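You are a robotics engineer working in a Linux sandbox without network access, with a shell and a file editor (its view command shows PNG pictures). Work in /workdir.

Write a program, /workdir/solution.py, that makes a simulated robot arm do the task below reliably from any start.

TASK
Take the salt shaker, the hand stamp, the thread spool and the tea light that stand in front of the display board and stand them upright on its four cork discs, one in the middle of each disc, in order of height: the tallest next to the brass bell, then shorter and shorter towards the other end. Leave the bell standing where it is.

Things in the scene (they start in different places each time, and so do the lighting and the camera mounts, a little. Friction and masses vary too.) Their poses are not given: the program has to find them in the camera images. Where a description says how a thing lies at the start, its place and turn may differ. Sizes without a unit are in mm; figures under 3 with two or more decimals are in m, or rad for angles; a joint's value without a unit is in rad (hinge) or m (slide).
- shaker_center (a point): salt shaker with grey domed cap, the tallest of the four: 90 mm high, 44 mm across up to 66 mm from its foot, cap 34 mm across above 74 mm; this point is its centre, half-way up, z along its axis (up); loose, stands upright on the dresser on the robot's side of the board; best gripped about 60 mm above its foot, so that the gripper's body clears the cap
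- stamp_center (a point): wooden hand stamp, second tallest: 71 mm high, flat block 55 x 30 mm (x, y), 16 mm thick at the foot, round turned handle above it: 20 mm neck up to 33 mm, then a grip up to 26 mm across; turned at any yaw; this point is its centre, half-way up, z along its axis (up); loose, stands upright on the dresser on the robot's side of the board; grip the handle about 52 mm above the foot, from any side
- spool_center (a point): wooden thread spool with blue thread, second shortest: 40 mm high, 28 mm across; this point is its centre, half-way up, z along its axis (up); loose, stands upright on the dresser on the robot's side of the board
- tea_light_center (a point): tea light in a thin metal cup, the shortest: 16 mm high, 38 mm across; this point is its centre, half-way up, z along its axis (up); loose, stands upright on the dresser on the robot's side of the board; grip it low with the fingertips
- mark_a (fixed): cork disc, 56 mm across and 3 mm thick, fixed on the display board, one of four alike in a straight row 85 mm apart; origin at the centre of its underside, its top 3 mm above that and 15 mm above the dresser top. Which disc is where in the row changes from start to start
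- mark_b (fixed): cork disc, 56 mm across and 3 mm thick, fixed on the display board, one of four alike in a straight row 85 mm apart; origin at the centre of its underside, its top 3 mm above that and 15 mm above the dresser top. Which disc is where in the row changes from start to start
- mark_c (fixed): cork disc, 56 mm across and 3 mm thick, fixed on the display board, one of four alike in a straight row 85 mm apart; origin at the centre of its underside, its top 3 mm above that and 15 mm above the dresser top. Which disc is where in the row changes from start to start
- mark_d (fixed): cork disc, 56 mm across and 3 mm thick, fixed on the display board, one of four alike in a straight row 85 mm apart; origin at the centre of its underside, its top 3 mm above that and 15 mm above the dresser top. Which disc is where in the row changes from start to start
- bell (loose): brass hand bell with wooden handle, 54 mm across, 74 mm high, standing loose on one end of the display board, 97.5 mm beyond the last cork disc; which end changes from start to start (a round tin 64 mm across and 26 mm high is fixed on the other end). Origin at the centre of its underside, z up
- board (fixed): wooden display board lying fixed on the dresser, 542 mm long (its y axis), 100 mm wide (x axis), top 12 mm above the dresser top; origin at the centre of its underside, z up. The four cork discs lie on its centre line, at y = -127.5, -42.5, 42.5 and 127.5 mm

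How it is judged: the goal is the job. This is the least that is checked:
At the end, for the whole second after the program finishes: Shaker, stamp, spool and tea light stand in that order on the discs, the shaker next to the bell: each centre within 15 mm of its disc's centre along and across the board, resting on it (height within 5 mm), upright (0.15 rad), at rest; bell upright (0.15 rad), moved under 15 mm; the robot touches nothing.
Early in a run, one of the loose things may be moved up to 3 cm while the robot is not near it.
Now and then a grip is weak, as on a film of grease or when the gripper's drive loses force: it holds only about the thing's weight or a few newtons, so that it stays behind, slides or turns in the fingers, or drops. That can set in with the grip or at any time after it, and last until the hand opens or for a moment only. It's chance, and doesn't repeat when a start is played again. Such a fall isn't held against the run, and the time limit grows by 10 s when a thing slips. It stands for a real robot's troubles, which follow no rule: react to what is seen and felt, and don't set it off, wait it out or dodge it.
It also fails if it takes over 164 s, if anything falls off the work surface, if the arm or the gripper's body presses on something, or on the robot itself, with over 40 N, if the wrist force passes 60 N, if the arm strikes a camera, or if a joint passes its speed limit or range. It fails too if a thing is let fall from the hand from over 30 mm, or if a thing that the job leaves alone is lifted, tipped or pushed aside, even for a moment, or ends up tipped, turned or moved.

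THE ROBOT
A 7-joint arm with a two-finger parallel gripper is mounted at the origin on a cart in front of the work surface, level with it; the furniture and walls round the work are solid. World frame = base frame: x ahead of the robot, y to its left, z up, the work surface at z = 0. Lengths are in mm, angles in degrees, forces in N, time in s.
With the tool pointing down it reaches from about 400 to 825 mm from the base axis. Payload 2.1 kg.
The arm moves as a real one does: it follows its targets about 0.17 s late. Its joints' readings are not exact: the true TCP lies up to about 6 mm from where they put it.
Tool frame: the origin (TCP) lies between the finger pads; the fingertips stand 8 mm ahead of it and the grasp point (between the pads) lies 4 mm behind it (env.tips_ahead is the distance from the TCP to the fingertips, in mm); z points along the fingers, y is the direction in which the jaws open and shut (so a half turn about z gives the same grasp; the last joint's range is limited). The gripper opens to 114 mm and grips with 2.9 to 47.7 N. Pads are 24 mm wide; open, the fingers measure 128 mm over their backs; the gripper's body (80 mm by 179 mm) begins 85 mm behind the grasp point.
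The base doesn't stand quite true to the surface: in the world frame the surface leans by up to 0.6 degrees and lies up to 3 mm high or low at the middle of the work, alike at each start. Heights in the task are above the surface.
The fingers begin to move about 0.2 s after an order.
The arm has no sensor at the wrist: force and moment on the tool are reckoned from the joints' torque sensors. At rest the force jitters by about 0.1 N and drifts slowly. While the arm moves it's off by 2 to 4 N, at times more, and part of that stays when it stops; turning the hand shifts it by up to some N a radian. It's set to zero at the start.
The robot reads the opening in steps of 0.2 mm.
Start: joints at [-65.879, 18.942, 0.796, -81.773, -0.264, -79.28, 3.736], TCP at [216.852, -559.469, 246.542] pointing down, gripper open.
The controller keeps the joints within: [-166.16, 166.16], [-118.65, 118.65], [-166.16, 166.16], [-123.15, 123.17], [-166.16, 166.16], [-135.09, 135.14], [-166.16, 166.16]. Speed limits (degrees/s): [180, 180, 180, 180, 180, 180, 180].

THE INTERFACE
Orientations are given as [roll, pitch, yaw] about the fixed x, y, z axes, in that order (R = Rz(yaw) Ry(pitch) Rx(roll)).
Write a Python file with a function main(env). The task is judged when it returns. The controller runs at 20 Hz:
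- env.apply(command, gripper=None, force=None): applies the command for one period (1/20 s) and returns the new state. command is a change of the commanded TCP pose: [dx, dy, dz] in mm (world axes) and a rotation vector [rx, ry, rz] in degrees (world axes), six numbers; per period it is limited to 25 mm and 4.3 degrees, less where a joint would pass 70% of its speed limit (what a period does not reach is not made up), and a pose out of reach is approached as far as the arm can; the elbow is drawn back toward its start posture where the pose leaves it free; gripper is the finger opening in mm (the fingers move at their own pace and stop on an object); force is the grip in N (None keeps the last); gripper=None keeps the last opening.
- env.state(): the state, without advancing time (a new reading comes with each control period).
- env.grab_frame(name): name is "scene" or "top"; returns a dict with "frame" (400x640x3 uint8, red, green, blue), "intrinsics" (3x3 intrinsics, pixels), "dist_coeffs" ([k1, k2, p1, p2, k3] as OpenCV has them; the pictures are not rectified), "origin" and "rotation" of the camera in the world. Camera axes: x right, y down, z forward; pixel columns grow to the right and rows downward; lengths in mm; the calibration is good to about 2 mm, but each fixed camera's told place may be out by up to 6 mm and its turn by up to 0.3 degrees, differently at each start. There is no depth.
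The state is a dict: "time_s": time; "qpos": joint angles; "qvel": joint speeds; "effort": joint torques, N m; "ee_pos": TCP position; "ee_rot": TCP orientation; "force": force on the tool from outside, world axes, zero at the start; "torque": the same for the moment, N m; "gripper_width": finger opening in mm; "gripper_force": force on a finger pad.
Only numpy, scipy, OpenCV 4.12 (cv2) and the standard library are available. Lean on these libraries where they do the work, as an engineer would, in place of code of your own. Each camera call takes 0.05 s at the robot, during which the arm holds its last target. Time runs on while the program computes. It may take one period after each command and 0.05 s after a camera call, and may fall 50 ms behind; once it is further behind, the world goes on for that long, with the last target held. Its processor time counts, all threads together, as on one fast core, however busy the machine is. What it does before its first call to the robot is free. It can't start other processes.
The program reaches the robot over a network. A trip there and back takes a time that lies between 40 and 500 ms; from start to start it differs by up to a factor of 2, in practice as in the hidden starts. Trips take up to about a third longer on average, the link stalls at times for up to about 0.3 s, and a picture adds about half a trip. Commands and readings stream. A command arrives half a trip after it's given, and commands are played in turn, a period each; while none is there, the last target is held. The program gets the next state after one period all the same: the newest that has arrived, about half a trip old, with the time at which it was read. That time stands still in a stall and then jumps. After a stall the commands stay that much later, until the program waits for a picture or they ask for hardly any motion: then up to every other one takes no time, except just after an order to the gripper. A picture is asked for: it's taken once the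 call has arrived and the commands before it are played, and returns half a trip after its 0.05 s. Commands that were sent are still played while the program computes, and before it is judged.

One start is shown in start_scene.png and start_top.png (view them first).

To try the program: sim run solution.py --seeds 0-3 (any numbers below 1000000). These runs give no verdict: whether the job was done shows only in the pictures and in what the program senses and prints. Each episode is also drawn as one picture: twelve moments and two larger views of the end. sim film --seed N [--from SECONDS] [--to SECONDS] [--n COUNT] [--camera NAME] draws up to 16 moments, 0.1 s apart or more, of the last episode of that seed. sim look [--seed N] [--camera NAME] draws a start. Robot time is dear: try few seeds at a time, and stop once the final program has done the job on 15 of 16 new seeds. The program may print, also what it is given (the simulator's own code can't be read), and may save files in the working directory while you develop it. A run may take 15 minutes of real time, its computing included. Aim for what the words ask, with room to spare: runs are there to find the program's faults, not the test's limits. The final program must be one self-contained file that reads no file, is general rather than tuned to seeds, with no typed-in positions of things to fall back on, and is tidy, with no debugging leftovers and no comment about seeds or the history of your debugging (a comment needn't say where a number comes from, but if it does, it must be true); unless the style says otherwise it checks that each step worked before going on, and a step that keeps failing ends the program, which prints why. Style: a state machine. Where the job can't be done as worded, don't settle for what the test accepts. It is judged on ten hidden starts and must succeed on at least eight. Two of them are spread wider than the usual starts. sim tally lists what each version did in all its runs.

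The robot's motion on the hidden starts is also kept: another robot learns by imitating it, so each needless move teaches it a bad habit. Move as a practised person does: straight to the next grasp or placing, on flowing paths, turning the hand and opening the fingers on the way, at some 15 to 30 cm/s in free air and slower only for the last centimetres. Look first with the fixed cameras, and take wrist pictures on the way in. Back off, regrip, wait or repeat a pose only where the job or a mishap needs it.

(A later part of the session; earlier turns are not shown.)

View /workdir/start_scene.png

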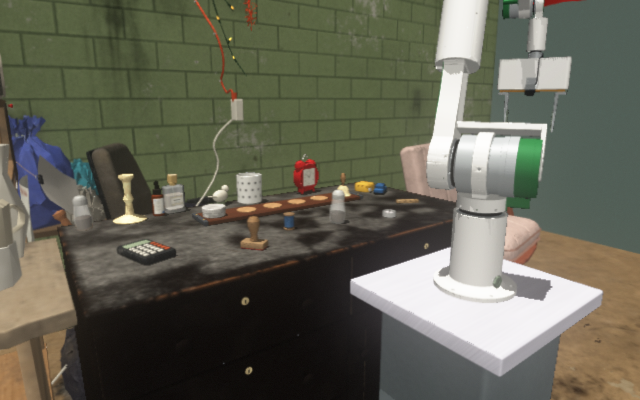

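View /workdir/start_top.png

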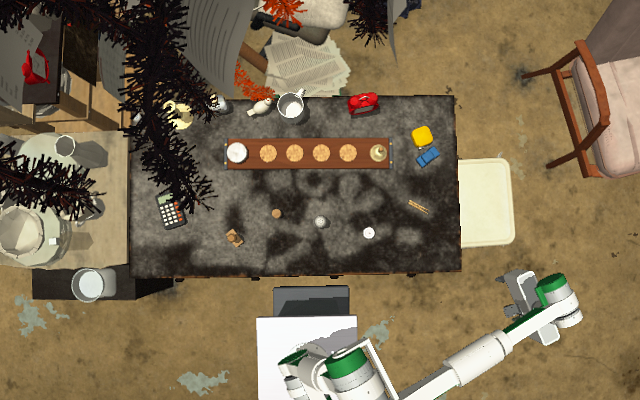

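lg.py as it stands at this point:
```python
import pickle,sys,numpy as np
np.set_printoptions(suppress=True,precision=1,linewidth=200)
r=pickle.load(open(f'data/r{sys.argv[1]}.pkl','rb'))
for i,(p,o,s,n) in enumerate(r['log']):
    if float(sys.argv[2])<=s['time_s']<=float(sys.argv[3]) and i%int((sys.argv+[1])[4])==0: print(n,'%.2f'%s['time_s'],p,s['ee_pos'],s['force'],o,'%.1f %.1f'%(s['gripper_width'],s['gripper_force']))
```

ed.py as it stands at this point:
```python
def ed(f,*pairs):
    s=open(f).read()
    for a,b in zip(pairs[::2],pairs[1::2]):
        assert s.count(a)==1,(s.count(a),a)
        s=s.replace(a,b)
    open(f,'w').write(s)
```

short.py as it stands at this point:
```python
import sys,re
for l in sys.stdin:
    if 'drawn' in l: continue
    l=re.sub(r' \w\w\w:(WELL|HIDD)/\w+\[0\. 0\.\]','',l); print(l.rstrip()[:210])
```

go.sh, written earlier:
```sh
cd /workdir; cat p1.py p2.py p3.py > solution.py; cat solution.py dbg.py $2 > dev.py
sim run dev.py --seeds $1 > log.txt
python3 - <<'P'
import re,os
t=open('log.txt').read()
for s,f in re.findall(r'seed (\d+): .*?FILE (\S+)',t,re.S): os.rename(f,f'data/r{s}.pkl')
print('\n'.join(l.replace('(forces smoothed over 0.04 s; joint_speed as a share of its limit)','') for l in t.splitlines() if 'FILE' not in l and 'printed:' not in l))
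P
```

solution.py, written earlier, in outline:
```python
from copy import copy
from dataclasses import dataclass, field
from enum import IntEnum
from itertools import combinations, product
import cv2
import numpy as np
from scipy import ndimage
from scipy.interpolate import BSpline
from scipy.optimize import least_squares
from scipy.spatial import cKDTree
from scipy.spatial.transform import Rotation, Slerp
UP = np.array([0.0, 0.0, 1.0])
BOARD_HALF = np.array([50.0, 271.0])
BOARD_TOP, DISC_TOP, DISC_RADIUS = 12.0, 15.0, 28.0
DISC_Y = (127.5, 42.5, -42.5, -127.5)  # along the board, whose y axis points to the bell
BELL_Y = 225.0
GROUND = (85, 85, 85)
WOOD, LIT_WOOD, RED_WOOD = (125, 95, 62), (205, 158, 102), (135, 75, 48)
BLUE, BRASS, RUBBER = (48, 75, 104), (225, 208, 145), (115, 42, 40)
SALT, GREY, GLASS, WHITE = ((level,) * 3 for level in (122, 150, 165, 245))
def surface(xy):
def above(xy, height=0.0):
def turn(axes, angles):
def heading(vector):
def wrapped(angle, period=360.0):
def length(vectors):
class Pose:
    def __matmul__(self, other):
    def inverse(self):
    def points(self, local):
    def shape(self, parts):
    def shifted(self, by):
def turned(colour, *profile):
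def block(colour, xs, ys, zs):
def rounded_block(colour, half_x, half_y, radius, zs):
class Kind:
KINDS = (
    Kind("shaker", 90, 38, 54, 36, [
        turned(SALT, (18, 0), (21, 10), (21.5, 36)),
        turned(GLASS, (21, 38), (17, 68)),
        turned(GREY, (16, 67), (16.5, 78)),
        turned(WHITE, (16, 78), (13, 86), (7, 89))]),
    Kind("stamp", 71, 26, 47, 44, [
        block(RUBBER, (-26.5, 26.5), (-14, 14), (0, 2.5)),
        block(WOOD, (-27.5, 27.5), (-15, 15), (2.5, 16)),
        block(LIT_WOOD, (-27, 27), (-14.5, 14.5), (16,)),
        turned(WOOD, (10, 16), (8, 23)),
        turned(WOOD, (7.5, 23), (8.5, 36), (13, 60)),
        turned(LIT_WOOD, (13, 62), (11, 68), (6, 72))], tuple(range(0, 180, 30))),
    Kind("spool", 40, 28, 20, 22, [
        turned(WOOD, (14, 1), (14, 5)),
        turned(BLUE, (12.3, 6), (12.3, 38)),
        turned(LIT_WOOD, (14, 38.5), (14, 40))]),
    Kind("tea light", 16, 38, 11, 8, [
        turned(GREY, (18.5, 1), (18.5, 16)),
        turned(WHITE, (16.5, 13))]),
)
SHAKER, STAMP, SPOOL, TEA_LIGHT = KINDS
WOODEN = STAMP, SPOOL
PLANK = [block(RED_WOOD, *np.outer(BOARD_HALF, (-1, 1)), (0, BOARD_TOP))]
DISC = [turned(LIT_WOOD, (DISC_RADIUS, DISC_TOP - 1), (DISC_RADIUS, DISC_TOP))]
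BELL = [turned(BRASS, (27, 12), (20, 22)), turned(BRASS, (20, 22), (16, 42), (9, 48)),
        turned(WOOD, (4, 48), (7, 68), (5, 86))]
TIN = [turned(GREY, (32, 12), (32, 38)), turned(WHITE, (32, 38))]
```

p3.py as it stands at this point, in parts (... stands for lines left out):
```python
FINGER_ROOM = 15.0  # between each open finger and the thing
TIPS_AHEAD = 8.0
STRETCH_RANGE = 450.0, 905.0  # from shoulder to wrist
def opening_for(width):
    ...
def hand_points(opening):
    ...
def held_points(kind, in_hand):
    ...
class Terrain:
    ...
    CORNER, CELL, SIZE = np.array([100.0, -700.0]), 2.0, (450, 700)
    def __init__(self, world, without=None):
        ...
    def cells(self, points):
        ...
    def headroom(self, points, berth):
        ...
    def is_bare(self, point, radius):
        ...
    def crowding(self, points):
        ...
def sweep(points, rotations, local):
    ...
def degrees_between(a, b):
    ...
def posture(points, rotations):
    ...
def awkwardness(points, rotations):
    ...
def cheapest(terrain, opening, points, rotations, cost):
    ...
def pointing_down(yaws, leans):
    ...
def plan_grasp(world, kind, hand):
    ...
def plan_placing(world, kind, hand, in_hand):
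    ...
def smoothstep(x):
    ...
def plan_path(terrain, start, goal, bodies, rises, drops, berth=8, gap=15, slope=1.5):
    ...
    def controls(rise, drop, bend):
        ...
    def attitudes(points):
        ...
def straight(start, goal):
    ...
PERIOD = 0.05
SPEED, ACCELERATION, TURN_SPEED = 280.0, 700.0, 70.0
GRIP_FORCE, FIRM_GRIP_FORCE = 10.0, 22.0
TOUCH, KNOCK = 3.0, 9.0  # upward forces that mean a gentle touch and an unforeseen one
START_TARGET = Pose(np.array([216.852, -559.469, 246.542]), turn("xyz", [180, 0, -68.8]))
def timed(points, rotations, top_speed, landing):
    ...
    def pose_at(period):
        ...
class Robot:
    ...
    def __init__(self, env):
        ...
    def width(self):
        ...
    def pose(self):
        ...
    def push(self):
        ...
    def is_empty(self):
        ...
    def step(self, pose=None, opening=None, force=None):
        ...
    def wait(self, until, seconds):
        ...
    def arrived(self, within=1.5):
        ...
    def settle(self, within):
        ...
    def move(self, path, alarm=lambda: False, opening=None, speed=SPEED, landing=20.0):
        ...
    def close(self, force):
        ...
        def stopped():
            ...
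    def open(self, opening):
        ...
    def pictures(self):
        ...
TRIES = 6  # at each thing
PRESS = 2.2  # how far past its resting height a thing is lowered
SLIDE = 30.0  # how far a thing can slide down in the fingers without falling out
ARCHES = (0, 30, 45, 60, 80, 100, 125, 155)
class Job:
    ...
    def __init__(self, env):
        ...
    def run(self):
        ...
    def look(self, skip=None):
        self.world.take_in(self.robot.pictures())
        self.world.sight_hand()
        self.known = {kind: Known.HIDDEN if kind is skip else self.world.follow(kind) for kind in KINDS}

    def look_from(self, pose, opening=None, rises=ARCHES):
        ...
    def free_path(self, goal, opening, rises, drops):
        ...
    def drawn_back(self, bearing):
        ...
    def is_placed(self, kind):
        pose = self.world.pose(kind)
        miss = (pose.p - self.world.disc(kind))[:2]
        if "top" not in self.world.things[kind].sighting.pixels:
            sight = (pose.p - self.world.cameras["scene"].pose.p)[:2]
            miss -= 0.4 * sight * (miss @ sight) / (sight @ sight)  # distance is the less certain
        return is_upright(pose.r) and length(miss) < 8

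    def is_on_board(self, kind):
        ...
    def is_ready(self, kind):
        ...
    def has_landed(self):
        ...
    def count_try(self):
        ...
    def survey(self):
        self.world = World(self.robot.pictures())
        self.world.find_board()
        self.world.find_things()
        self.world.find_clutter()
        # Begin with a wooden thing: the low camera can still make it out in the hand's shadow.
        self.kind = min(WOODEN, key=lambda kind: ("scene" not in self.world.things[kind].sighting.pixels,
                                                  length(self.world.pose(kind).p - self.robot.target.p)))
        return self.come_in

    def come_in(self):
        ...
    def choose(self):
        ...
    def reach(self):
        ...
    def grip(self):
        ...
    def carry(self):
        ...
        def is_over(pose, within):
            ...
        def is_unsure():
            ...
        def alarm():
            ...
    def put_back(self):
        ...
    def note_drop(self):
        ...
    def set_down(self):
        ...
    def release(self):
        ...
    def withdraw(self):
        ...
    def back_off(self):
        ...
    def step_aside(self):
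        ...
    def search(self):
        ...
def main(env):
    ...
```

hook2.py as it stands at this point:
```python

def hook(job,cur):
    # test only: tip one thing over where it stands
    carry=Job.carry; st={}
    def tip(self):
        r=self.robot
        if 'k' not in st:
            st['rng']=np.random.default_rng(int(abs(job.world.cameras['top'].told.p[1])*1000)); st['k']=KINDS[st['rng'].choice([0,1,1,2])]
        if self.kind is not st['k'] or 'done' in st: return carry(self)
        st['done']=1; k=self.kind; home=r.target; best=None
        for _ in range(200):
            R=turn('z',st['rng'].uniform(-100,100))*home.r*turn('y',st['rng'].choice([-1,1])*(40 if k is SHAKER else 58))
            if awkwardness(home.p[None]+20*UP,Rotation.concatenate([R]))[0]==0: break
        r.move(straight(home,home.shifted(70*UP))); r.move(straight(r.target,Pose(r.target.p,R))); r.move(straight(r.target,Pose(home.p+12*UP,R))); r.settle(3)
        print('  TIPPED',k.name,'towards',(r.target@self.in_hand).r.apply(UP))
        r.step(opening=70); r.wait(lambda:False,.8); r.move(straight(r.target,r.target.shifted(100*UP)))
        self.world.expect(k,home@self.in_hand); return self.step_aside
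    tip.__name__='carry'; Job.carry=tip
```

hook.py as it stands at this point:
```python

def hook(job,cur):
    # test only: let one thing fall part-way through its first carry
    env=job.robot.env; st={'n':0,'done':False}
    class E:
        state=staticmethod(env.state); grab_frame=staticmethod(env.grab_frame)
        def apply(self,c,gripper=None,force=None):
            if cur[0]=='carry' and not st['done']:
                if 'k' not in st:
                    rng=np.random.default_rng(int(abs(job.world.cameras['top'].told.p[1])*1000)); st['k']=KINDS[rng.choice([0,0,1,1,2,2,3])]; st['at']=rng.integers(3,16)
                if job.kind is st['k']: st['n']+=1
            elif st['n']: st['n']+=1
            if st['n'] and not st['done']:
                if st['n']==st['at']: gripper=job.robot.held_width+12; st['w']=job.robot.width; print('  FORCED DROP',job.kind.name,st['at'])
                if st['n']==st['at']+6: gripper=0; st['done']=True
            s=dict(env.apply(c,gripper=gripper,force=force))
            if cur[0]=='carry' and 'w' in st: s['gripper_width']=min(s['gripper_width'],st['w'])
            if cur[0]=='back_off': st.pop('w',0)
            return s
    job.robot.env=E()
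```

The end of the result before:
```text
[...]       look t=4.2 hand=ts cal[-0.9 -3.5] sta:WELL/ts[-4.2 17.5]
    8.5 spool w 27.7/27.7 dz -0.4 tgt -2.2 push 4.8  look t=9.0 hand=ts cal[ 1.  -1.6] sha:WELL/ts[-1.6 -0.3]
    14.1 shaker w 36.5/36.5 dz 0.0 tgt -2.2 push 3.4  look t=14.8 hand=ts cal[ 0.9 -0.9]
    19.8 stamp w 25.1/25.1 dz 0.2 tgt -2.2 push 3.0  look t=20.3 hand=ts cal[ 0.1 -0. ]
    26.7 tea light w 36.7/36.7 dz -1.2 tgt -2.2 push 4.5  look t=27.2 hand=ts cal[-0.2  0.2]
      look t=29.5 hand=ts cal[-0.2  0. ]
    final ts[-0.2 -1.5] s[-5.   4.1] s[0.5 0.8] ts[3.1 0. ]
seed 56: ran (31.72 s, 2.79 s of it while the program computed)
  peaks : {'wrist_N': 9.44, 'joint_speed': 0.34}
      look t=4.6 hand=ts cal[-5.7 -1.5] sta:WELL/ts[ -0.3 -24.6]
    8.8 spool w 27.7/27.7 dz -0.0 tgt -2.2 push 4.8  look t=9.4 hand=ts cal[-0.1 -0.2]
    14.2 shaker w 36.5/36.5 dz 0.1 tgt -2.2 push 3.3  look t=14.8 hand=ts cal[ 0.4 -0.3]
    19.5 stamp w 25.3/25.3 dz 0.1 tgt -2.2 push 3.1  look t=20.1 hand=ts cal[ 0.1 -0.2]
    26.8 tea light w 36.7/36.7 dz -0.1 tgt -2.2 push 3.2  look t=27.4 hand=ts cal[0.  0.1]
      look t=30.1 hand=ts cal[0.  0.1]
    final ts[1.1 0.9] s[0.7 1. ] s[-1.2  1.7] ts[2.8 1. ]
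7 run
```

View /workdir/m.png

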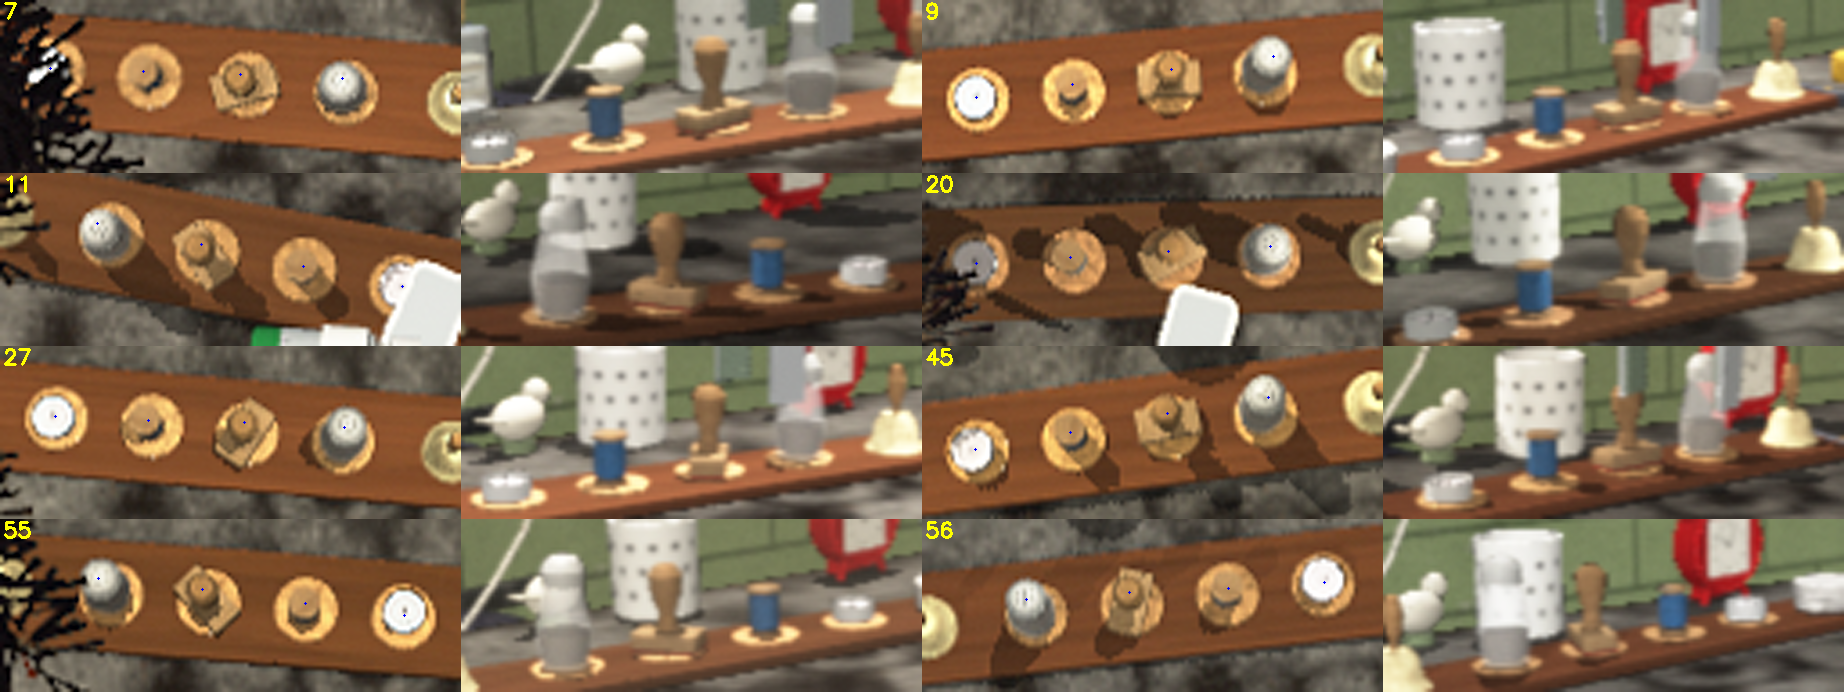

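```bash
cd /workdir; python3 - <<'E'
from solution import *
import pickle
np.set_printoptions(suppress=True,precision=1,linewidth=200)
R=[]
for s in (7,9,11,20,27,45,55,56,10,12,13,14,8):
    r=pickle.load(open(f'data/r{s}.pkl','rb')); out=[]
    for st in (0,1):
        w=World(r['pics'][0]); w.find_board(); w.find_things()
        px=[Camera(r['pics'][0]['top']).pixels(np.array(p,float)) for p in([340,-400,30],[600,0,30],[350,300,30])]
        if st: w.sight_hand(); n0=len(w.hand_sightings)
        w.take_in(r['pics'][1]); w.sight_hand(); a=w.cameras['top'].points(np.array(px),30)[:,:2]
        for p in r['pics'][2:]: w.take_in(p); w.sight_hand()
        out.append((a,w.cameras['top'].points(np.array(px),30)[:,:2]))
    R+=[(n,i<n0,p,w.cameras[n].pixels(p)-q) for i,(p,n,q) in enumerate(w.hand_sightings)]
    print(s,n0,'final diff',(out[1][1]-out[0][1]).ravel(),'first-look err without',length(out[0][0]-out[1][1]),'with',length(out[1][0]-out[1][1]))
for n in('top','scene'):
    for st in(1,0):
        e=np.array([x[3] for x in R if x[0]==n and x[1]==st]); print(n,st,len(e),e.mean(0)*10,e.std(0)*10)
r=pickle.load(open('data/r20.pkl','rb')); w=World(r['pics'][0]); w.find_board(); w.find_things(); row=[]
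for i in (1,2,3,5,6):
    w.take_in(r['pics'][i]); w.sight_hand()
    if i<4: w.follow(STAMP); P=w.pose(STAMP)
    else: P=Pose(w.disc(STAMP))
    c=w.cameras['top']; u=c.pixels(P.p).round(); im=cv2.resize(cv2.getRectSubPix(r['pics'][i]['top']['frame'],(41,41),tuple(u)),None,fx=8,fy=8,interpolation=2)
    for q in c.pixels(P.points(np.vstack([STAMP.shape[2][0][:4*(i<4)],[0,0,65]]))): cv2.circle(im,tuple(((q-u+20.5)*8).astype(int)),2,(0,0,255),-1)
    row.append(im)
cv2.imwrite('m.png',np.hstack(row)[...,::-1])
E
python3 lg.py 20 17.3 18.6 2
```

View /workdir/m.png

```text
7 2 final diff [-2.1  1.9 -0.8  0.3  0.6  1. ] first-look err without [0.4 2.8 4.3] with [1.  2.8 3.6]
9 2 final diff [-0.7  0.4  0.  -0.   0.6  0.4] first-look err without [0.6 0.8 1.1] with [0.6 1.3 1.6]
11 2 final diff [-1.2  0.6  0.  -0.   0.7  0.8] first-look err without [1.3 3.6 4.4] with [1.4 3.6 4.4]
20 2 final diff [-1.2  1.2 -0.2  0.   0.9  0.5] first-look err without [2.8 1.  1.9] with [0.4 1.4 1.8]
27 2 final diff [-0.9  0.7 -0.1  0.1  0.5  0.5] first-look err without [0.  3.  4.3] with [1.6 3.4 4.2]
45 2 final diff [-1.7  1.4 -0.2  0.2  1.1  1.1] first-look err without [3.8 1.5 0.9] with [0.7 1.3 1.6]
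55 2 final diff [-0.9  0.2 -0.1 -0.2  0.3  0.3] first-look err without [1.1 2.7 3.2] with [1.3 2.8 3.4]
56 2 final diff [-0.1  0.4  0.2 -0.   0.6  0.1] first-look err without [0.7 0.8 1.8] with [0.4 0.9 1. ]
10 2 final diff [-0.4  0.2  0.1 -0.2  0.5  0.1] first-look err without [1.  1.8 2.2] with [1.1 1.9 2.3]
12 2 final diff [-0.3  0.  -0.1 -0.1  0.1  0.1] first-look err without [0.7 0.7 1.3] with [0.3 1.  1.4]
13 2 final diff [-0.5  1.   0.   0.   0.9  0.2] first-look err without [1.  3.1 3.7] with [1.7 3.3 3.9]
14 2 final diff [-0.8  1.1 -0.  -0.   1.   0.3] first-look err without [1.2 2.  3.8] with [1.4 3.3 4. ]
8 2 final diff [-0.8  0.7  0.  -0.1  0.8  0.3] first-look err without [1.  0.8 1.8] with [0.7 1.2 1.5]
top 1 13 [-1.7  3.2] [1.1 1.2]
top 0 89 [ 0.7 -0.5] [2.6 2.1]
scene 1 13 [ 0.6 -0.1] [1.4 1.2]
scene 0 90 [-0.1  0.7] [2.7 4.9]
reach 17.39 [ 334.1 -403.7   50.9] [ 335.  -405.4   76.9] [-0.4  0.8  0.8] None 56.1 0.0
reach 17.49 [ 334.1 -403.7   48.9] [ 334.5 -405.1   65.2] [-0.5  0.5  0.4] None 56.1 0.0
grip 17.59 [ 334.1 -403.7   48.2] [ 334.5 -404.5   57.3] [0.4 1.2 0.6] 0 56.1 0.0
grip 17.69 [ 334.1 -403.7   48.2] [ 334.6 -404.    52.4] [-0.1  0.7  1. ] None 56.1 0.0
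grip 17.79 [ 334.1 -403.7   48.2] [ 334.5 -403.8   49.9] [-0.1  0.1  1. ] None 56.1 0.0
grip 17.89 [ 334.1 -403.7   48.2] [ 334.4 -403.8   48.9] [ 0.1 -0.2  1.1] None 55.5 0.0
grip 17.99 [ 334.1 -403.7   48.2] [ 334.3 -403.7   48.2] [0.  0.2 0.9] None 45.7 0.0
grip 18.09 [ 334.1 -403.7   48.2] [ 334.1 -403.6   47.6] [-0.5  0.5  0.9] None 32.6 0.0
grip 18.19 [ 334.1 -403.7   48.2] [ 333.9 -403.5   47.2] [-0.1  0.6  3.3] None 24.9 9.8
carry 18.34 [ 334.1 -403.7   49.1] [ 333.9 -403.5   47.3] [-0.   0.3  2.2] None 24.9 9.8
carry 18.44 [ 334.1 -403.7   55.9] [ 333.8 -403.5   47.3] [-0.4  0.3  1.5] None 24.9 9.8
carry 18.54 [ 334.1 -402.2   68.9] [ 333.8 -403.5   47.5] [-0.3  0.4  0.2] None 24.9 9.8
```

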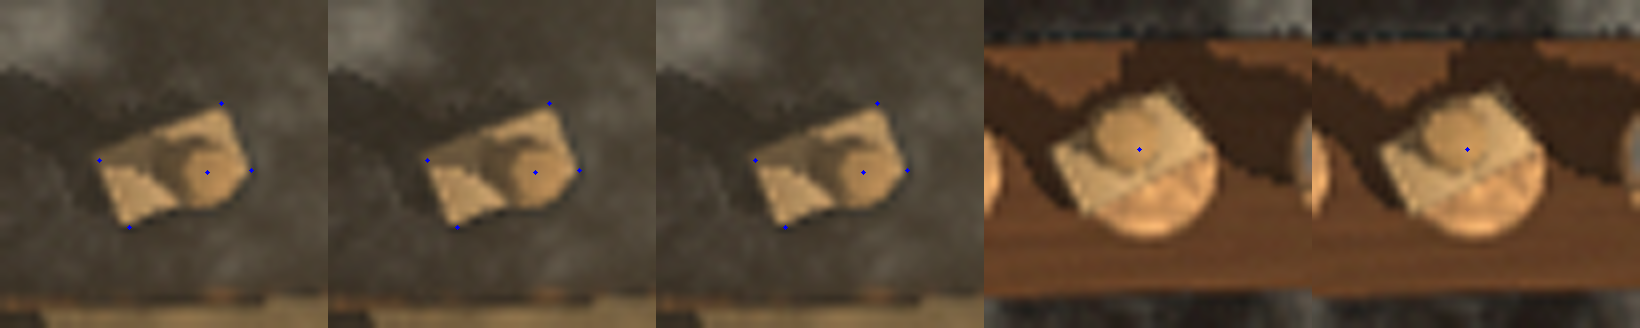

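```bash
cd /workdir; python3 - <<'E'
from ed import ed
ed('p3.py',"        self.world.find_clutter()\n","        self.world.sight_hand()\n        self.world.find_clutter()\n","length(miss) < 8","length(miss) < 9")
s=open('hook2.py').read()
open('hook3.py','w').write(s.replace("[0,1,1,2]","[2]"))
open('hook4.py','w').write(s.replace("[0,1,1,2]","[0,1]").replace("[0]==0: break","[0]==0 and (R*self.in_hand.r).apply(UP)@home.p/length(home.p)<(-.4 if k is SHAKER else -.55): break").replace("else 58","else 62").replace("uniform(-100,100)","uniform(-180,180)").replace("range(200)","range(400)"))
open('hook5.py','w').write('''
def hook(job,cur):
    # test only: lower the grip force, early for the first thing and later for the second
    env=job.robot.env; st={'n':0,'c':0,'was':''}
    class E:
        state=staticmethod(env.state); grab_frame=staticmethod(env.grab_frame)
        def apply(self,c,gripper=None,force=None):
            if cur[0]=='carry':
                if st['was']=='grip': st['c']+=1; st['n']=0
                st['n']+=1
                if (st['c'],st['n'])in((3,10),(5,12)): gripper,force=0,2.9; print('  WEAK',job.kind.name)
            if cur[0]=='grip' and force and st['c'] in (0,3): force=2.9; print('  WEAK at grip',job.kind.name)
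            st['was']=cur[0]
            return env.apply(c,gripper=gripper,force=force)
    job.robot.env=E()
''')
s=open('hook.py').read().replace("if job.kind is st['k']: st['n']+=1","if job.kind is st['k'] and length((job.robot.target.p-job.placing.p)[:2])<95: st['n']+=1").replace("rng.integers(3,16)","rng.integers(1,4)").replace("if cur[0]=='back_off'","if cur[0]=='step_aside'").replace("==st['at']+6: gripper=0;","==st['at']+5: gripper=0;")
open('hook6.py','w').write(s)
E
f(){ python3 short.py | grep -vE "^ +look.*\]$|release" | sed 's/ look.*cal\[[^]]*\]//'; }
bash go.sh 28 hook5.py | f; bash go.sh 30,35 hook3.py | f; bash go.sh 36,38 hook4.py | f;  bash go.sh 39,41 hook6.py | f
```

```text
seed 28: ran (36.72 s, 2.44 s of it while the program computed)
  peaks : {'wrist_N': 8.01, 'joint_speed': 0.2}
      WEAK at grip stamp
    6.0 >> put_back stamp w 25.9 [ 394.4 -278.4   49.4]
    10.6 stamp w 25.3/25.3 dz -1.0 tgt -2.2 push 3.5 
      WEAK shaker
    17.8 shaker w 36.5/36.9 dz 0.0 tgt -4.2 push 3.6 
      WEAK at grip spool
    21.3 >> put_back spool w 27.9 [484.9 104.2  20.6]
      WEAK spool
    27.0 spool w 27.7/27.9 dz -0.1 tgt -4.9 push 5.0 
    32.1 tea light w 36.7/36.7 dz -0.1 tgt -2.2 push 3.6 
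    final ts[-0.7  1. ] s[-2.7  2.3] s[ 1.4 -0.1] ts[0.6 1. ]
1 run
seed 30: ran (56.77 s, 4.77 s of it while the program computed)
  peaks : {'wrist_N': 27.03, 'joint_speed': 0.78}
    9.1 stamp w 24.7/24.1 dz -0.1 tgt -2.2 push 3.5 
    13.1 >> put_back shaker w 34.5 [419.  -20.9  62.3]
    18.1 shaker w 36.3/36.3 dz -0.0 tgt -2.2 push 3.9  sta:MISS/ts[0. 0.]
    18.8 >> step_aside stamp w 59.8 [683.  -62.4  66.8]
    21.9 >> search stamp w 56.1 [ 329.6 -277.3  140.1]
      find_again stamp ROUGHLY [688.4  24.4  15.3] axis [0. 0. 1.] ['scene'] 1.3s
      TIPPED spool towards [ 0.6 -0.6  0.5]
    32.2 >> step_aside spool w 70.0 [ 573.7 -122.1  120.3]
    36.3 >> search spool w 57.9 [406.9 131.1 131.2]
      find_again spool WELL [ 598.6 -144.2   14.6] axis [-0.7  0.7  0. ] ['top', 'scene'] 0.2s
    45.2 spool w 27.5/27.5 dz 8.0 tgt 3.0 push 3.0 
    51.9 tea light w 36.3/36.3 dz -0.9 tgt -2.2 push 3.6 
    final ts[-0.4  0.5] s[8.4 2.3] s[-8.2  2. ] ts[1.1 0.9]
seed 35: ran (46.88 s, 2.67 s of it while the program computed)
  peaks : {'wrist_N': 8.6, 'joint_speed': 0.29}
      TIPPED spool towards [ 0.8 -0.1  0.5]
    12.3 >> step_aside spool w 70.0 [484.3 -15.  121.5]
    14.9 >> search spool w 57.9 [378.7 202.8 140.2]
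      find_again spool WELL [475.3 -16.   14.8] axis [1. 0. 0.] ['top', 'scene'] 0.1s
    24.2 spool w 28.2/28.2 dz -0.4 tgt -5.3 push 3.5 
    30.7 shaker w 36.7/36.7 dz -1.4 tgt -2.5 push 3.1 
    35.9 stamp w 24.9/24.7 dz 0.0 tgt -2.2 push 3.9 
    42.2 tea light w 37.1/37.1 dz -0.0 tgt -2.2 push 3.4 
    final t[-0.8  0.7] s[0.2 1.8] s[0.6 2.2] ts[1.2 1.3]
2 run
seed 36: stopped at 17.48 s: the arm or the gripper's body pressed on something with over 40 N (arm upper2 on dresser_c0) (17.48 s, 1.92 s of it while the program computed)
  peaks : {'wrist_N': 3.6, 'joint_speed': 0.61}
      TIPPED stamp towards [ 0.9 -0.1  0.5]
    12.5 >> step_aside stamp w 70.0 [ 483.4 -146.2  147.9]
    15.3 >> search stamp w 56.1 [418.1  99.  140.2]
      find_again stamp WELL [ 473.7 -152.8   31.7] axis [ 0.9 -0.1 -0.3] ['top', 'scene'] 0.3s
    final s[-253.2   63.6] ts[-140.3 -207.3] t[-114.1  162.6] ts[-239.7  -46.3]
seed 38: ran (128.6 s, 22.86 s of it while the program computed)
  peaks : {'wrist_N': 6.19, 'joint_speed': 0.63}
    9.5 spool w 27.7/27.7 dz -0.2 tgt -2.2 push 4.2  sta:ROUG/s[22.3 -8.6]
      TIPPED shaker towards [-0.6  0.2  0.8]
    18.6 >> step_aside shaker w 70.0 [ 466.6 -279.7  150.5]
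    21.8 >> search shaker w 67.9 [430.1 -10.2 140. ]
      find_again shaker WELL [ 466.8 -280.3   24.3] axis [-0.9  0.3 -0.1] ['top', 'scene'] 0.6s
    30.9 >> back_off shaker w 0.4 [ 109.3 -140.4  250. ]
    31.8 >> step_aside shaker w 63.0 [ 103.2 -134.6  324. ]
    35.2 >> search shaker w 67.9 [ 74.9 101.4 359.4]
      find_again shaker MISSING [ 467.1 -280.7   24.3] axis [-0.9  0.3 -0.1] ['top', 'scene'] 3.5s
      find_again stamp WELL [496.6  97.   16.2] axis [ 1.   0.2 -0. ] ['top', 'scene'] 0.3s
    39.7 >> step_aside shaker w 67.9 [ 74.9 101.4 359.4]
     LYINGLYING
    44.5 >> search shaker w 67.9 [ -14.7 -173.5  275.9]
      find_again shaker WELL [ 465.1 -279.7   24.3] axis [-0.9  0.3 -0.1] ['top', 'scene'] 0.2s
    52.5 >> back_off shaker w 0.4 [ 148.2 -112.   278. ]
    53.3 >> step_aside shaker w 63.0 [ 139.7 -105.2  350.8]
     LYINGLYING
    56.7 >> search shaker w 67.9 [ 89.8 110.6 382.6]
      find_again shaker MISSING [ 465.2 -279.7   24.3] axis [-0.9  0.3 -0.1] ['top', 'scene'] 3.6s
    56.7 >> step_aside shaker w 67.9 [ 89.8 110.6 382.6]
     LYINGLYING
    65.2 >> search shaker w 67.9 [   7.7 -175.1  278.7]
      find_again shaker WELL [ 464.1 -279.8   24.3] axis [-0.9  0.3 -0.1] ['top', 'scene'] 0.2s
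    73.1 >> back_off shaker w 0.4 [ 148.1 -111.2  277.8]
    73.9 >> step_aside shaker w 63.0 [ 139.6 -104.4  350.7]
     LYINGLYING
    77.3 >> search shaker w 67.9 [ 89.3 110.  382.1]
      find_again shaker MISSING [ 464.2 -279.8   24.3] axis [-0.9  0.3 -0.1] ['top', 'scene'] 3.5s
    77.3 >> step_aside shaker w 67.9 [ 89.3 110.  382.1]
     LYINGLYING
    85.6 >> search shaker w 67.9 [   8.1 -175.4  278.7]
      find_again shaker WELL [ 464.7 -279.4   24.3] axis [-0.9  0.3 -0.1] ['top', 'scene'] 0.2s
    93.5 >> back_off shaker w 0.4 [ 148.6 -111.1  277.9]
    94.3 >> step_aside shaker w 63.0 [ 140.1 -104.3  350.7]
     LYINGLYING
    97.7 >> search shaker w 67.9 [ 89.5 110.4 382.2]
      find_again shaker MISSING [ 464.8 -279.4   24.3] axis [-0.9  0.3 -0.1] ['top', 'scene'] 3.5s
    97.7 >> step_aside shaker w 67.9 [ 89.5 110.4 382.2]
     LYINGLYING
    106.1 >> search shaker w 67.9 [   8.  -175.3  278.7]
      find_again shaker WELL [ 464.1 -279.7   24.3] axis [-0.9  0.3 -0.1] ['top', 'scene'] 0.2s
    113.9 >> back_off shaker w 0.4 [ 148.4 -111.3  277.8]
    114.8 >> step_aside shaker w 63.9 [ 139.7 -104.3  351.6]
     LYINGLYING
    118.1 >> search shaker w 67.9 [ 89.7 109.9 382.1]
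      find_again shaker MISSING [ 464.1 -279.7   24.3] axis [-0.9  0.3 -0.1] ['top', 'scene'] 3.4s
    118.1 >> step_aside shaker w 67.9 [ 89.7 109.9 382.1]
     LYINGLYING
    126.3 >> search shaker w 67.9 [   7.8 -175.   278.7]
      find_again shaker WELL [ 464.7 -279.3   24.3] axis [-0.9  0.3 -0.1] ['top', 'scene'] 0.2s
    STUCK the shaker is not on its disc after 6 tries shaker 67.932 127.0833
    final ts[-252.5 -171.3] ts[-140.   112.6] s[2.3 2. ] t[-123.3 -107.9]
2 run
seed 39: ran (35.66 s, 2.62 s of it while the program computed)
  peaks : {'wrist_N': 6.76, 'joint_speed': 0.22}
    8.6 spool w 27.7/27.7 dz -0.3 tgt -2.2 push 4.2  sta:WELL/ts[20.3 -2.5]
      FORCED DROP shaker 2
    13.9 >> note_drop shaker w 0.4 [ 643.  -108.3   91.7]
    13.9 >> step_aside shaker w 0.4 [ 643.  -108.3   91.7]
    16.6 >> search shaker w 67.9 [403.  150.2 140.7]
      find_again shaker WELL [616.1 -68.4  12.5] axis [0. 0. 1.] ['top', 'scene'] 0.2s
    20.9 shaker w 35.9/35.9 dz -0.0 tgt -2.2 push 3.9 
    26.2 stamp w 25.3/25.3 dz 0.1 tgt -2.2 push 3.4  sha:WELL/ts[ 4.7 -7.6]
    31.1 tea light w 37.1/37.1 dz -0.6 tgt -2.2 push 3.0 
    final t[ 4.4 -7.6] ts[0.3 2.4] s[-1.9  2.3] ts[1.4 0.2]
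seed 41: ran (37.31 s, 2.78 s of it while the program computed)
  peaks : {'wrist_N': 7.37, 'joint_speed': 0.23}
      FORCED DROP spool 2
    8.6 >> note_drop spool w 0.4 [657.1 -10.8  58.7]
    8.6 >> step_aside spool w 0.4 [657.1 -10.8  58.7]
    11.4 >> search spool w 57.9 [375.7 208.8 140.5]
      find_again spool ROUGHLY [643.  -47.8  12.4] axis [0. 0. 1.] ['scene'] 0.1s
    16.4 spool w 27.7/27.7 dz -1.5 tgt -2.2 push 3.7 
    22.4 shaker w 36.5/36.5 dz -0.3 tgt -2.2 push 4.0 
    27.5 stamp w 25.7/25.7 dz -0.1 tgt -2.2 push 4.0 
    32.5 tea light w 36.7/36.7 dz 0.1 tgt -2.2 push 3.5 
    final t[0.3 0.7] s[-5.4  3. ] s[1.3 5.4] ts[ 0.6 -0.3]
2 run
```

```bash
cd /workdir; cat > lq.py <<'E'
import pickle,sys
from solution import *
np.set_printoptions(suppress=True,precision=0,linewidth=200)
r=pickle.load(open(f'data/r{sys.argv[1]}.pkl','rb'))
for i,(p,o,s,n) in enumerate(r['log']):
    if float(sys.argv[2])<=s['time_s']<=float(sys.argv[3]) and i%int(sys.argv[4])==0:
        P=tool_pose(s); a=posture(P.p[None],Rotation.concatenate([P.r])); print(n,'%.2f'%s['time_s'],p,s['ee_pos'],s['ee_rot'],s['qpos'],'%.0f'%abs(s['qvel']).max(),a[0],a[1][0])
E
python3 lq.py 36 5 18 9; echo; python3 lq.py 38 13 29 10; echo; python3 lq.py 30 25 46 14
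```

```text
reach 5.07 [ 483. -145.   93.] [ 482. -144.  114.] [-180.   -0.  -66.] [ -21.   12.   10. -108.   -2.  -59.   56.] 2 [554.] [-0. 60. 49.]
reach 5.52 [ 484. -146.   50.] [ 485. -146.   70.] [-180.   -0.  -66.] [ -19.   16.    8. -110.   -3.  -54.   56.] 13 [540.] [ 0. 54. 49.]
grip 5.97 [ 484. -146.   48.] [ 484. -146.   48.] [-180.   -0.  -66.] [ -18.   18.    6. -111.   -2.  -51.   56.] 4 [532.] [-0. 51. 49.]
carry 6.42 [ 484. -146.   55.] [ 483. -146.   47.] [180.   0. -66.] [ -16.   18.    4. -111.   -2.  -51.   55.] 3 [531.] [-0. 51. 49.]
carry 6.87 [ 484. -146.  110.] [ 483. -147.   77.] [180.   0. -66.] [ -16.   16.    3. -109.   -1.  -55.   54.] 18 [542.] [-0. 55. 49.]
carry 7.32 [ 484. -146.  118.] [ 483. -146.  115.] [180.  -0. -66.] [ -15.   14.    2. -107.   -1.  -60.   54.] 4 [557.] [-0. 60. 49.]
carry 7.77 [ 484. -146.  118.] [ 484. -146.  120.] [174.  -4. -77.] [  -9.   16.    0. -104.   -7.  -64.   72.] 57 [576.] [-7. 65. 68.]
carry 8.22 [ 484. -146.  118.] [ 484. -145.  119.] [166. -13. -94.] [ -2.  23.  -3. -97. -12. -75.  95.] 50 [616.] [-14.  75.  93.]
carry 8.67 [ 484. -146.  118.] [ 485. -144.  119.] [ 160.  -25. -111.] [  1.  32.  -5. -88. -13. -88. 116.] 41 [671.] [-17.  89. 115.]
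carry 9.12 [ 484. -146.  118.] [ 486. -143.  119.] [ 158.  -38. -130.] [   1.   42.   -8.  -77.  -10. -101.  133.] 39 [724.] [-16. 103. 134.]
carry 9.57 [ 484. -146.  118.] [ 486. -142.  118.] [ 162.  -51. -154.] [  -1.   51.  -10.  -67.   -5. -114.  151.] 41 [769.] [-12. 115. 153.]
carry 10.02 [ 484. -146.   97.] [ 484. -147.  117.] [177. -61. 175.] [  -2.   61.  -21.  -58.    7. -124.  164.] 29 [797.] [ -6. 124. 173.]
carry 10.47 [ 484. -146.   60.] [ 485. -146.   76.] [180. -62. 171.] [  -1.   65.  -24.  -57.   10. -122.  165.] 7 [798.] [ -5. 122. 175.]
carry 10.92 [ 484. -146.   60.] [ 484. -146.   60.] [-180.  -62.  170.] [  -1.   66.  -24.  -58.   11. -121.  165.] 0 [797.] [ -5. 121. 176.]
carry 11.37 [ 484. -146.   60.] [ 484. -146.   60.] [-180.  -62.  170.] [  -1.   66.  -24.  -58.   11. -121.  165.] 0 [797.] [ -5. 121. 176.]
carry 11.82 [ 484. -146.   81.] [ 484. -146.   60.] [-180.  -62.  170.] [  -1.   66.  -24.  -58.   11. -121.  165.] 0 [797.] [ -5. 120. 176.]
carry 12.27 [ 484. -146.  152.] [ 483. -146.  115.] [-180.  -62.  170.] [  -0.   63.  -25.  -57.   10. -125.  164.] 14 [799.] [ -5. 125. 175.]
step_aside 12.72 [ 477. -134.  159.] [ 483. -146.  157.] [-180.  -62.  170.] [  -0.   60.  -26.  -56.    9. -128.  164.] 2 [803.] [ -5. 128. 175.]
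step_aside 13.17 [445. -68. 153.] [ 464. -107.  156.] [-179.  -60.  169.] [   6.   58.  -31.  -63.   14. -124.  164.] 36 [770.] [ -2. 123. 178.]
step_aside 13.62 [431. -25. 150.] [439. -50. 152.] [-177.  -41.  162.] [  23.   52.  -51.  -77.   28. -110.  165.] 47 [687.] [   3.  104. -172.]
step_aside 14.07 [422.  22. 146.] [427.  -8. 150.] [-178.  -21.  156.] [ 42.  52. -73. -90.  43. -97. 166.] 49 [597.] [   5.   83. -163.]
step_aside 14.52 [419.  95. 140.] [419.  54. 144.] [-180.   -3.  151.] [  61.   63.  -95. -103.   62.  -92.  166.] 46 [510.] [   2.   65. -146.]
reach 16.48 [421.  91. 139.] [419.  98. 140.] [-180.   -0.  150.] [  64.   75. -104. -104.   72.  -99.  166.] 0 [502.] [   0.   62. -137.]
reach 16.93 [444.  31. 129.] [430.  65. 136.] [-179.    0.  149.] [  59.   75. -103. -104.   72.  -98.  163.] 25 [504.] [  -1.   61. -140.]
reach 17.38 [455.   1. 124.] [448.  10. 135.] [-172.    4.  129.] [  33.  104. -132. -101.   89. -128.  166.] 70 [534.] [  -8.   66. -119.]

grip 13.21 [ 467. -285.   55.] [ 467. -285.   55.] [ 180.   -0. -114.] [ -24.   23.   -5. -103.    2.  -54.   85.] 1 [574.] [-0. 54. 83.]
carry 13.71 [ 467. -285.  106.] [ 466. -284.   61.] [ 180.    0. -114.] [ -24.   23.   -4. -103.    2.  -55.   85.] 17 [575.] [-0. 55. 83.]
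carry 14.21 [ 467. -285.  125.] [ 467. -284.  118.] [ 180.    0. -114.] [-24.  19.  -4. -99.   1. -62.  85.] 7 [596.] [-0. 62. 83.]
carry 14.71 [ 467. -285.  125.] [ 470. -283.  126.] [-176.    7. -127.] [ -27.   16.   -5. -102.    9.  -57.   92.] 26 [574.] [ 8. 57. 89.]
carry 15.21 [ 467. -285.  125.] [ 468. -285.  126.] [-172.   20. -151.] [ -30.   11.   -7. -111.   22.  -45.  101.] 29 [511.] [22. 45. 98.]
carry 15.71 [ 467. -285.  125.] [ 468. -286.  127.] [-175.   33. -176.] [ -29.    6.  -10. -120.   39.  -30.  109.] 42 [434.] [ 41.  31. 104.]
carry 16.21 [ 467. -285.   75.] [ 470. -284.  112.] [180.  40. 166.] [  -5.   11.  -35. -123.   67.  -24.   98.] 77 [383.] [ 55.  22. 105.]
carry 16.71 [ 467. -285.   67.] [ 468. -287.   70.] [-180.   40.  166.] [   5.   24.  -51. -123.   91.  -33.   78.] 13 [368.] [68. 19. 91.]
carry 17.21 [ 467. -285.   67.] [ 468. -285.   67.] [-180.   40.  166.] [   5.   25.  -52. -123.   92.  -34.   77.] 1 [366.] [69. 19. 90.]
carry 17.71 [ 467. -285.   68.] [ 467. -285.   67.] [180.  40. 166.] [   5.   25.  -52. -123.   92.  -34.   77.] 0 [366.] [69. 19. 90.]
carry 18.21 [ 467. -285.  146.] [ 465. -283.   88.] [180.  40. 166.] [  10.   23.  -55. -122.   85.  -33.   85.] 51 [372.] [ 59.  20. 101.]
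step_aside 18.71 [ 469. -282.  167.] [ 466. -280.  157.] [179.  40. 166.] [  25.   19.  -69. -118.   70.  -35.  104.] 12 [401.] [ 43.  27. 118.]
step_aside 19.21 [ 501. -226.  162.] [ 486. -258.  167.] [180.  40. 166.] [  33.   20.  -72. -117.   69.  -33.  110.] 31 [404.] [ 38.  24. 127.]
step_aside 19.71 [ 517. -187.  158.] [ 508. -209.  160.] [178.  35. 162.] [  43.   29.  -78. -115.   66.  -37.  125.] 35 [420.] [ 16.  23. 158.]
step_aside 20.21 [ 518. -122.  152.] [ 522. -163.  156.] [177.  26. 154.] [  47.   40.  -81. -109.   60.  -48.  147.] 57 [468.] [  -1.   33. -171.]
step_aside 20.71 [453. -32. 142.] [502. -85. 148.] [178.   7. 141.] [ 45.  59. -90. -99.  64. -79. 165.] 90 [536.] [  -2.   55. -149.]
step_aside 21.21 [430. -10. 140.] [437. -13. 141.] [180.   0. 136.] [  49.   74. -103. -103.   72.  -98.  166.] 8 [507.] [   0.   62. -138.]
reach 23.64 [430. -59. 127.] [430. -16. 139.] [-180.    0.  136.] [  49.   75. -103. -104.   72.  -99.  165.] 8 [501.] [  -0.   61. -138.]
reach 24.14 [ 431. -103.  116.] [429. -83. 129.] [179.   1. 117.] [  27.   95. -120. -105.   87. -120.  165.] 111 [499.] [  -0.   59. -128.]
reach 24.64 [ 431. -134.  107.] [ 342. -151.  130.] [179.  -1.  89.] [   4.  104. -133. -114.   87. -135.  166.] 34 [447.] [   1.   60. -113.]
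reach 25.14 [ 432. -165.   99.] [ 229. -200.  137.] [179.  -1.  57.] [ -14.  103. -134. -122.   76. -135.  166.] 42 [395.] [   1.   66. -100.]
reach 25.64 [ 432. -205.   89.] [ 125. -235.  171.] [-179.   -2.   26.] [ -38.   98. -137. -123.   66. -135.  166.] 50 [396.] [  2.  74. -91.]
reach 26.14 [ 433. -268.   72.] [  29. -245.  191.] [-178.   -2.   -1.] [ -62.   95. -139. -123.   60. -135.  166.] 23 [400.] [  2.  78. -85.]
reach 26.64 [ 433. -268.   72.] [  15. -257.  185.] [-178.   -3.   -2.] [ -64.   96. -138. -122.   62. -135.  166.] 1 [403.] [  3.  77. -89.]
reach 27.14 [ 433. -268.   72.] [  15. -257.  185.] [-178.   -3.   -2.] [ -64.   96. -138. -122.   62. -135.  166.] 0 [403.] [  3.  77. -89.]
reach 27.64 [ 433. -268.   72.] [  15. -257.  185.] [-178.   -3.   -2.] [ -64.   96. -138. -122.   62. -135.  166.] 0 [403.] [  3.  77. -89.]
reach 28.14 [  91. -259.  155.] [  20. -252.  184.] [-178.   -3.   -2.] [ -64.   96. -138. -123.   61. -135.  166.] 9 [400.] [  3.  77. -87.]
reach 28.64 [ 220. -262.  105.] [  47. -222.  203.] [-176.   -2.   -4.] [ -61.   94. -141. -123.   54. -135.  166.] 17 [405.] [  3.  82. -79.]

reach 25.08 [ 574. -122.   31.] [ 565. -125.   66.] [-180.   -0.  -60.] [ -9.  25.  -0. -98.   0. -57.  51.] 14 [607.] [ 0. 57. 47.]
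grip 25.78 [ 574. -122.   21.] [ 574. -122.   21.] [-180.   -0.  -60.] [ -8.  29.  -0. -99.   0. -52.  52.] 0 [603.] [-0. 52. 48.]
carry 26.48 [ 574. -122.   72.] [ 569. -122.   27.] [179.   0. -60.] [ -8.  28.  -0. -99.   0. -54.  51.] 16 [604.] [-0. 54. 48.]
carry 27.18 [ 574. -122.   91.] [ 572. -119.   92.] [180.   2. -59.] [ -9.  25.  -0. -95.   1. -62.  50.] 23 [629.] [ 1. 62. 47.]
carry 27.88 [ 574. -122.   91.] [ 574. -125.   92.] [178.  31. -55.] [-23.  41.   9. -73.  12. -92.  37.] 45 [746.] [15. 92. 30.]
carry 28.58 [ 574. -122.   48.] [ 574. -126.   84.] [179.  57. -50.] [ -29.   58.   17.  -55.   17. -117.   36.] 9 [829.] [ 24. 118.  27.]
carry 29.28 [ 574. -122.   33.] [ 577. -122.   41.] [-177.   58.  -46.] [ -30.   62.   18.  -54.   15. -114.   34.] 112 [830.] [ 24. 116.  24.]
carry 29.98 [ 574. -122.   33.] [ 576. -121.   41.] [-177.   58.  -46.] [ -30.   62.   19.  -54.   15. -115.   35.] 1 [830.] [ 24. 117.  24.]
carry 30.68 [ 576. -121.   41.] [ 576. -121.   41.] [-177.   58.  -46.] [ -30.   62.   19.  -55.   15. -114.   35.] 1 [831.] [ 24. 117.  24.]
carry 31.38 [ 576. -121.   45.] [ 574. -122.   41.] [-178.   58.  -47.] [ -30.   62.   19.  -55.   15. -115.   35.] 0 [830.] [ 24. 117.  24.]
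carry 32.08 [ 576. -121.  138.] [ 573. -122.  104.] [180.  58. -49.] [ -31.   58.   20.  -54.   16. -118.   39.] 10 [831.] [ 25. 121.  27.]
step_aside 32.78 [530. -51. 141.] [ 560. -102.  133.] [-180.   58.  -49.] [ -30.   53.   20.  -59.   18. -117.   40.] 39 [813.] [ 26. 120.  28.]
step_aside 33.48 [479.  27. 141.] [499.  -5. 134.] [180.  32. -49.] [-20.  27.  14. -90.  15. -88.  40.] 44 [662.] [18. 89. 32.]
step_aside 34.18 [413. 126. 140.] [440.  86. 134.] [180.   3. -49.] [   3.    6.   12. -113.    1.  -63.   63.] 46 [522.] [ 2. 63. 57.]
step_aside 34.88 [409. 133. 140.] [406. 131. 132.] [180.  -0. -49.] [  13.    3.   10. -117.   -1.  -61.   74.] 6 [496.] [-1. 61. 68.]
step_aside 35.58 [409. 133. 140.] [407. 131. 131.] [180.  -0. -49.] [  17.    3.    7. -117.   -1.  -60.   73.] 5 [496.] [-1. 60. 68.]
reach 37.63 [456.  86. 118.] [415. 125. 129.] [180.  -0. -49.] [  19.    5.    3. -115.   -1.  -60.   72.] 14 [500.] [-1. 60. 67.]
reach 38.33 [539. -23.  91.] [517.  16. 102.] [-180.  -18.  -49.] [  20.   11.   -4. -116.  -21.  -47.   78.] 49 [501.] [-21.  47.  74.]
reach 39.03 [ 584. -128.   69.] [575. -98.  74.] [-179.  -35.  -47.] [  24.   20.  -19. -121.  -50.  -28.   97.] 20 [466.] [-54.  33.  96.]
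reach 39.73 [ 584. -128.   30.] [ 586. -128.   63.] [-180.  -35.  -47.] [  23.   22.  -21. -120.  -51.  -24.   96.] 15 [471.] [-57.  31.  96.]
grip 40.43 [ 584. -128.   19.] [ 584. -128.   19.] [-180.  -35.  -47.] [  27.   30.  -28. -121.  -55.  -17.  103.] 3 [461.] [-66.  28. 106.]
carry 41.23 [ 585. -117.   48.] [ 582. -128.   20.] [180. -35. -47.] [  29.   30.  -29. -120.  -52.  -17.  101.] 12 [460.] [-66.  28. 106.]
carry 41.92 [599. -46.  81.] [592. -71.  69.] [179. -27. -46.] [  21.   22.  -14. -113.  -32.  -34.   80.] 46 [514.] [-37.  37.  80.]
carry 42.62 [621.  13. 105.] [608. -11.  96.] [180.  -2. -47.] [  3.  25.   1. -93.  -3. -60.  52.] 47 [639.] [-2. 61. 48.]
carry 43.33 [657.  72. 128.] [640.  43. 119.] [180.  29. -47.] [ -9.  42.  12. -67.  13. -92.  46.] 44 [778.] [18. 93. 39.]
carry 44.02 [680. 104.  57.] [679.  98.  95.] [179.  53. -47.] [ -12.   63.   22.  -42.   21. -113.   54.] 18 [871.] [ 35. 116.  44.]
set_down 44.73 [680. 104.  47.] [681. 103.  48.] [-180.   55.  -47.] [ -13.   66.   24.  -42.   20. -111.   53.] 1 [872.] [ 36. 114.  42.]
```

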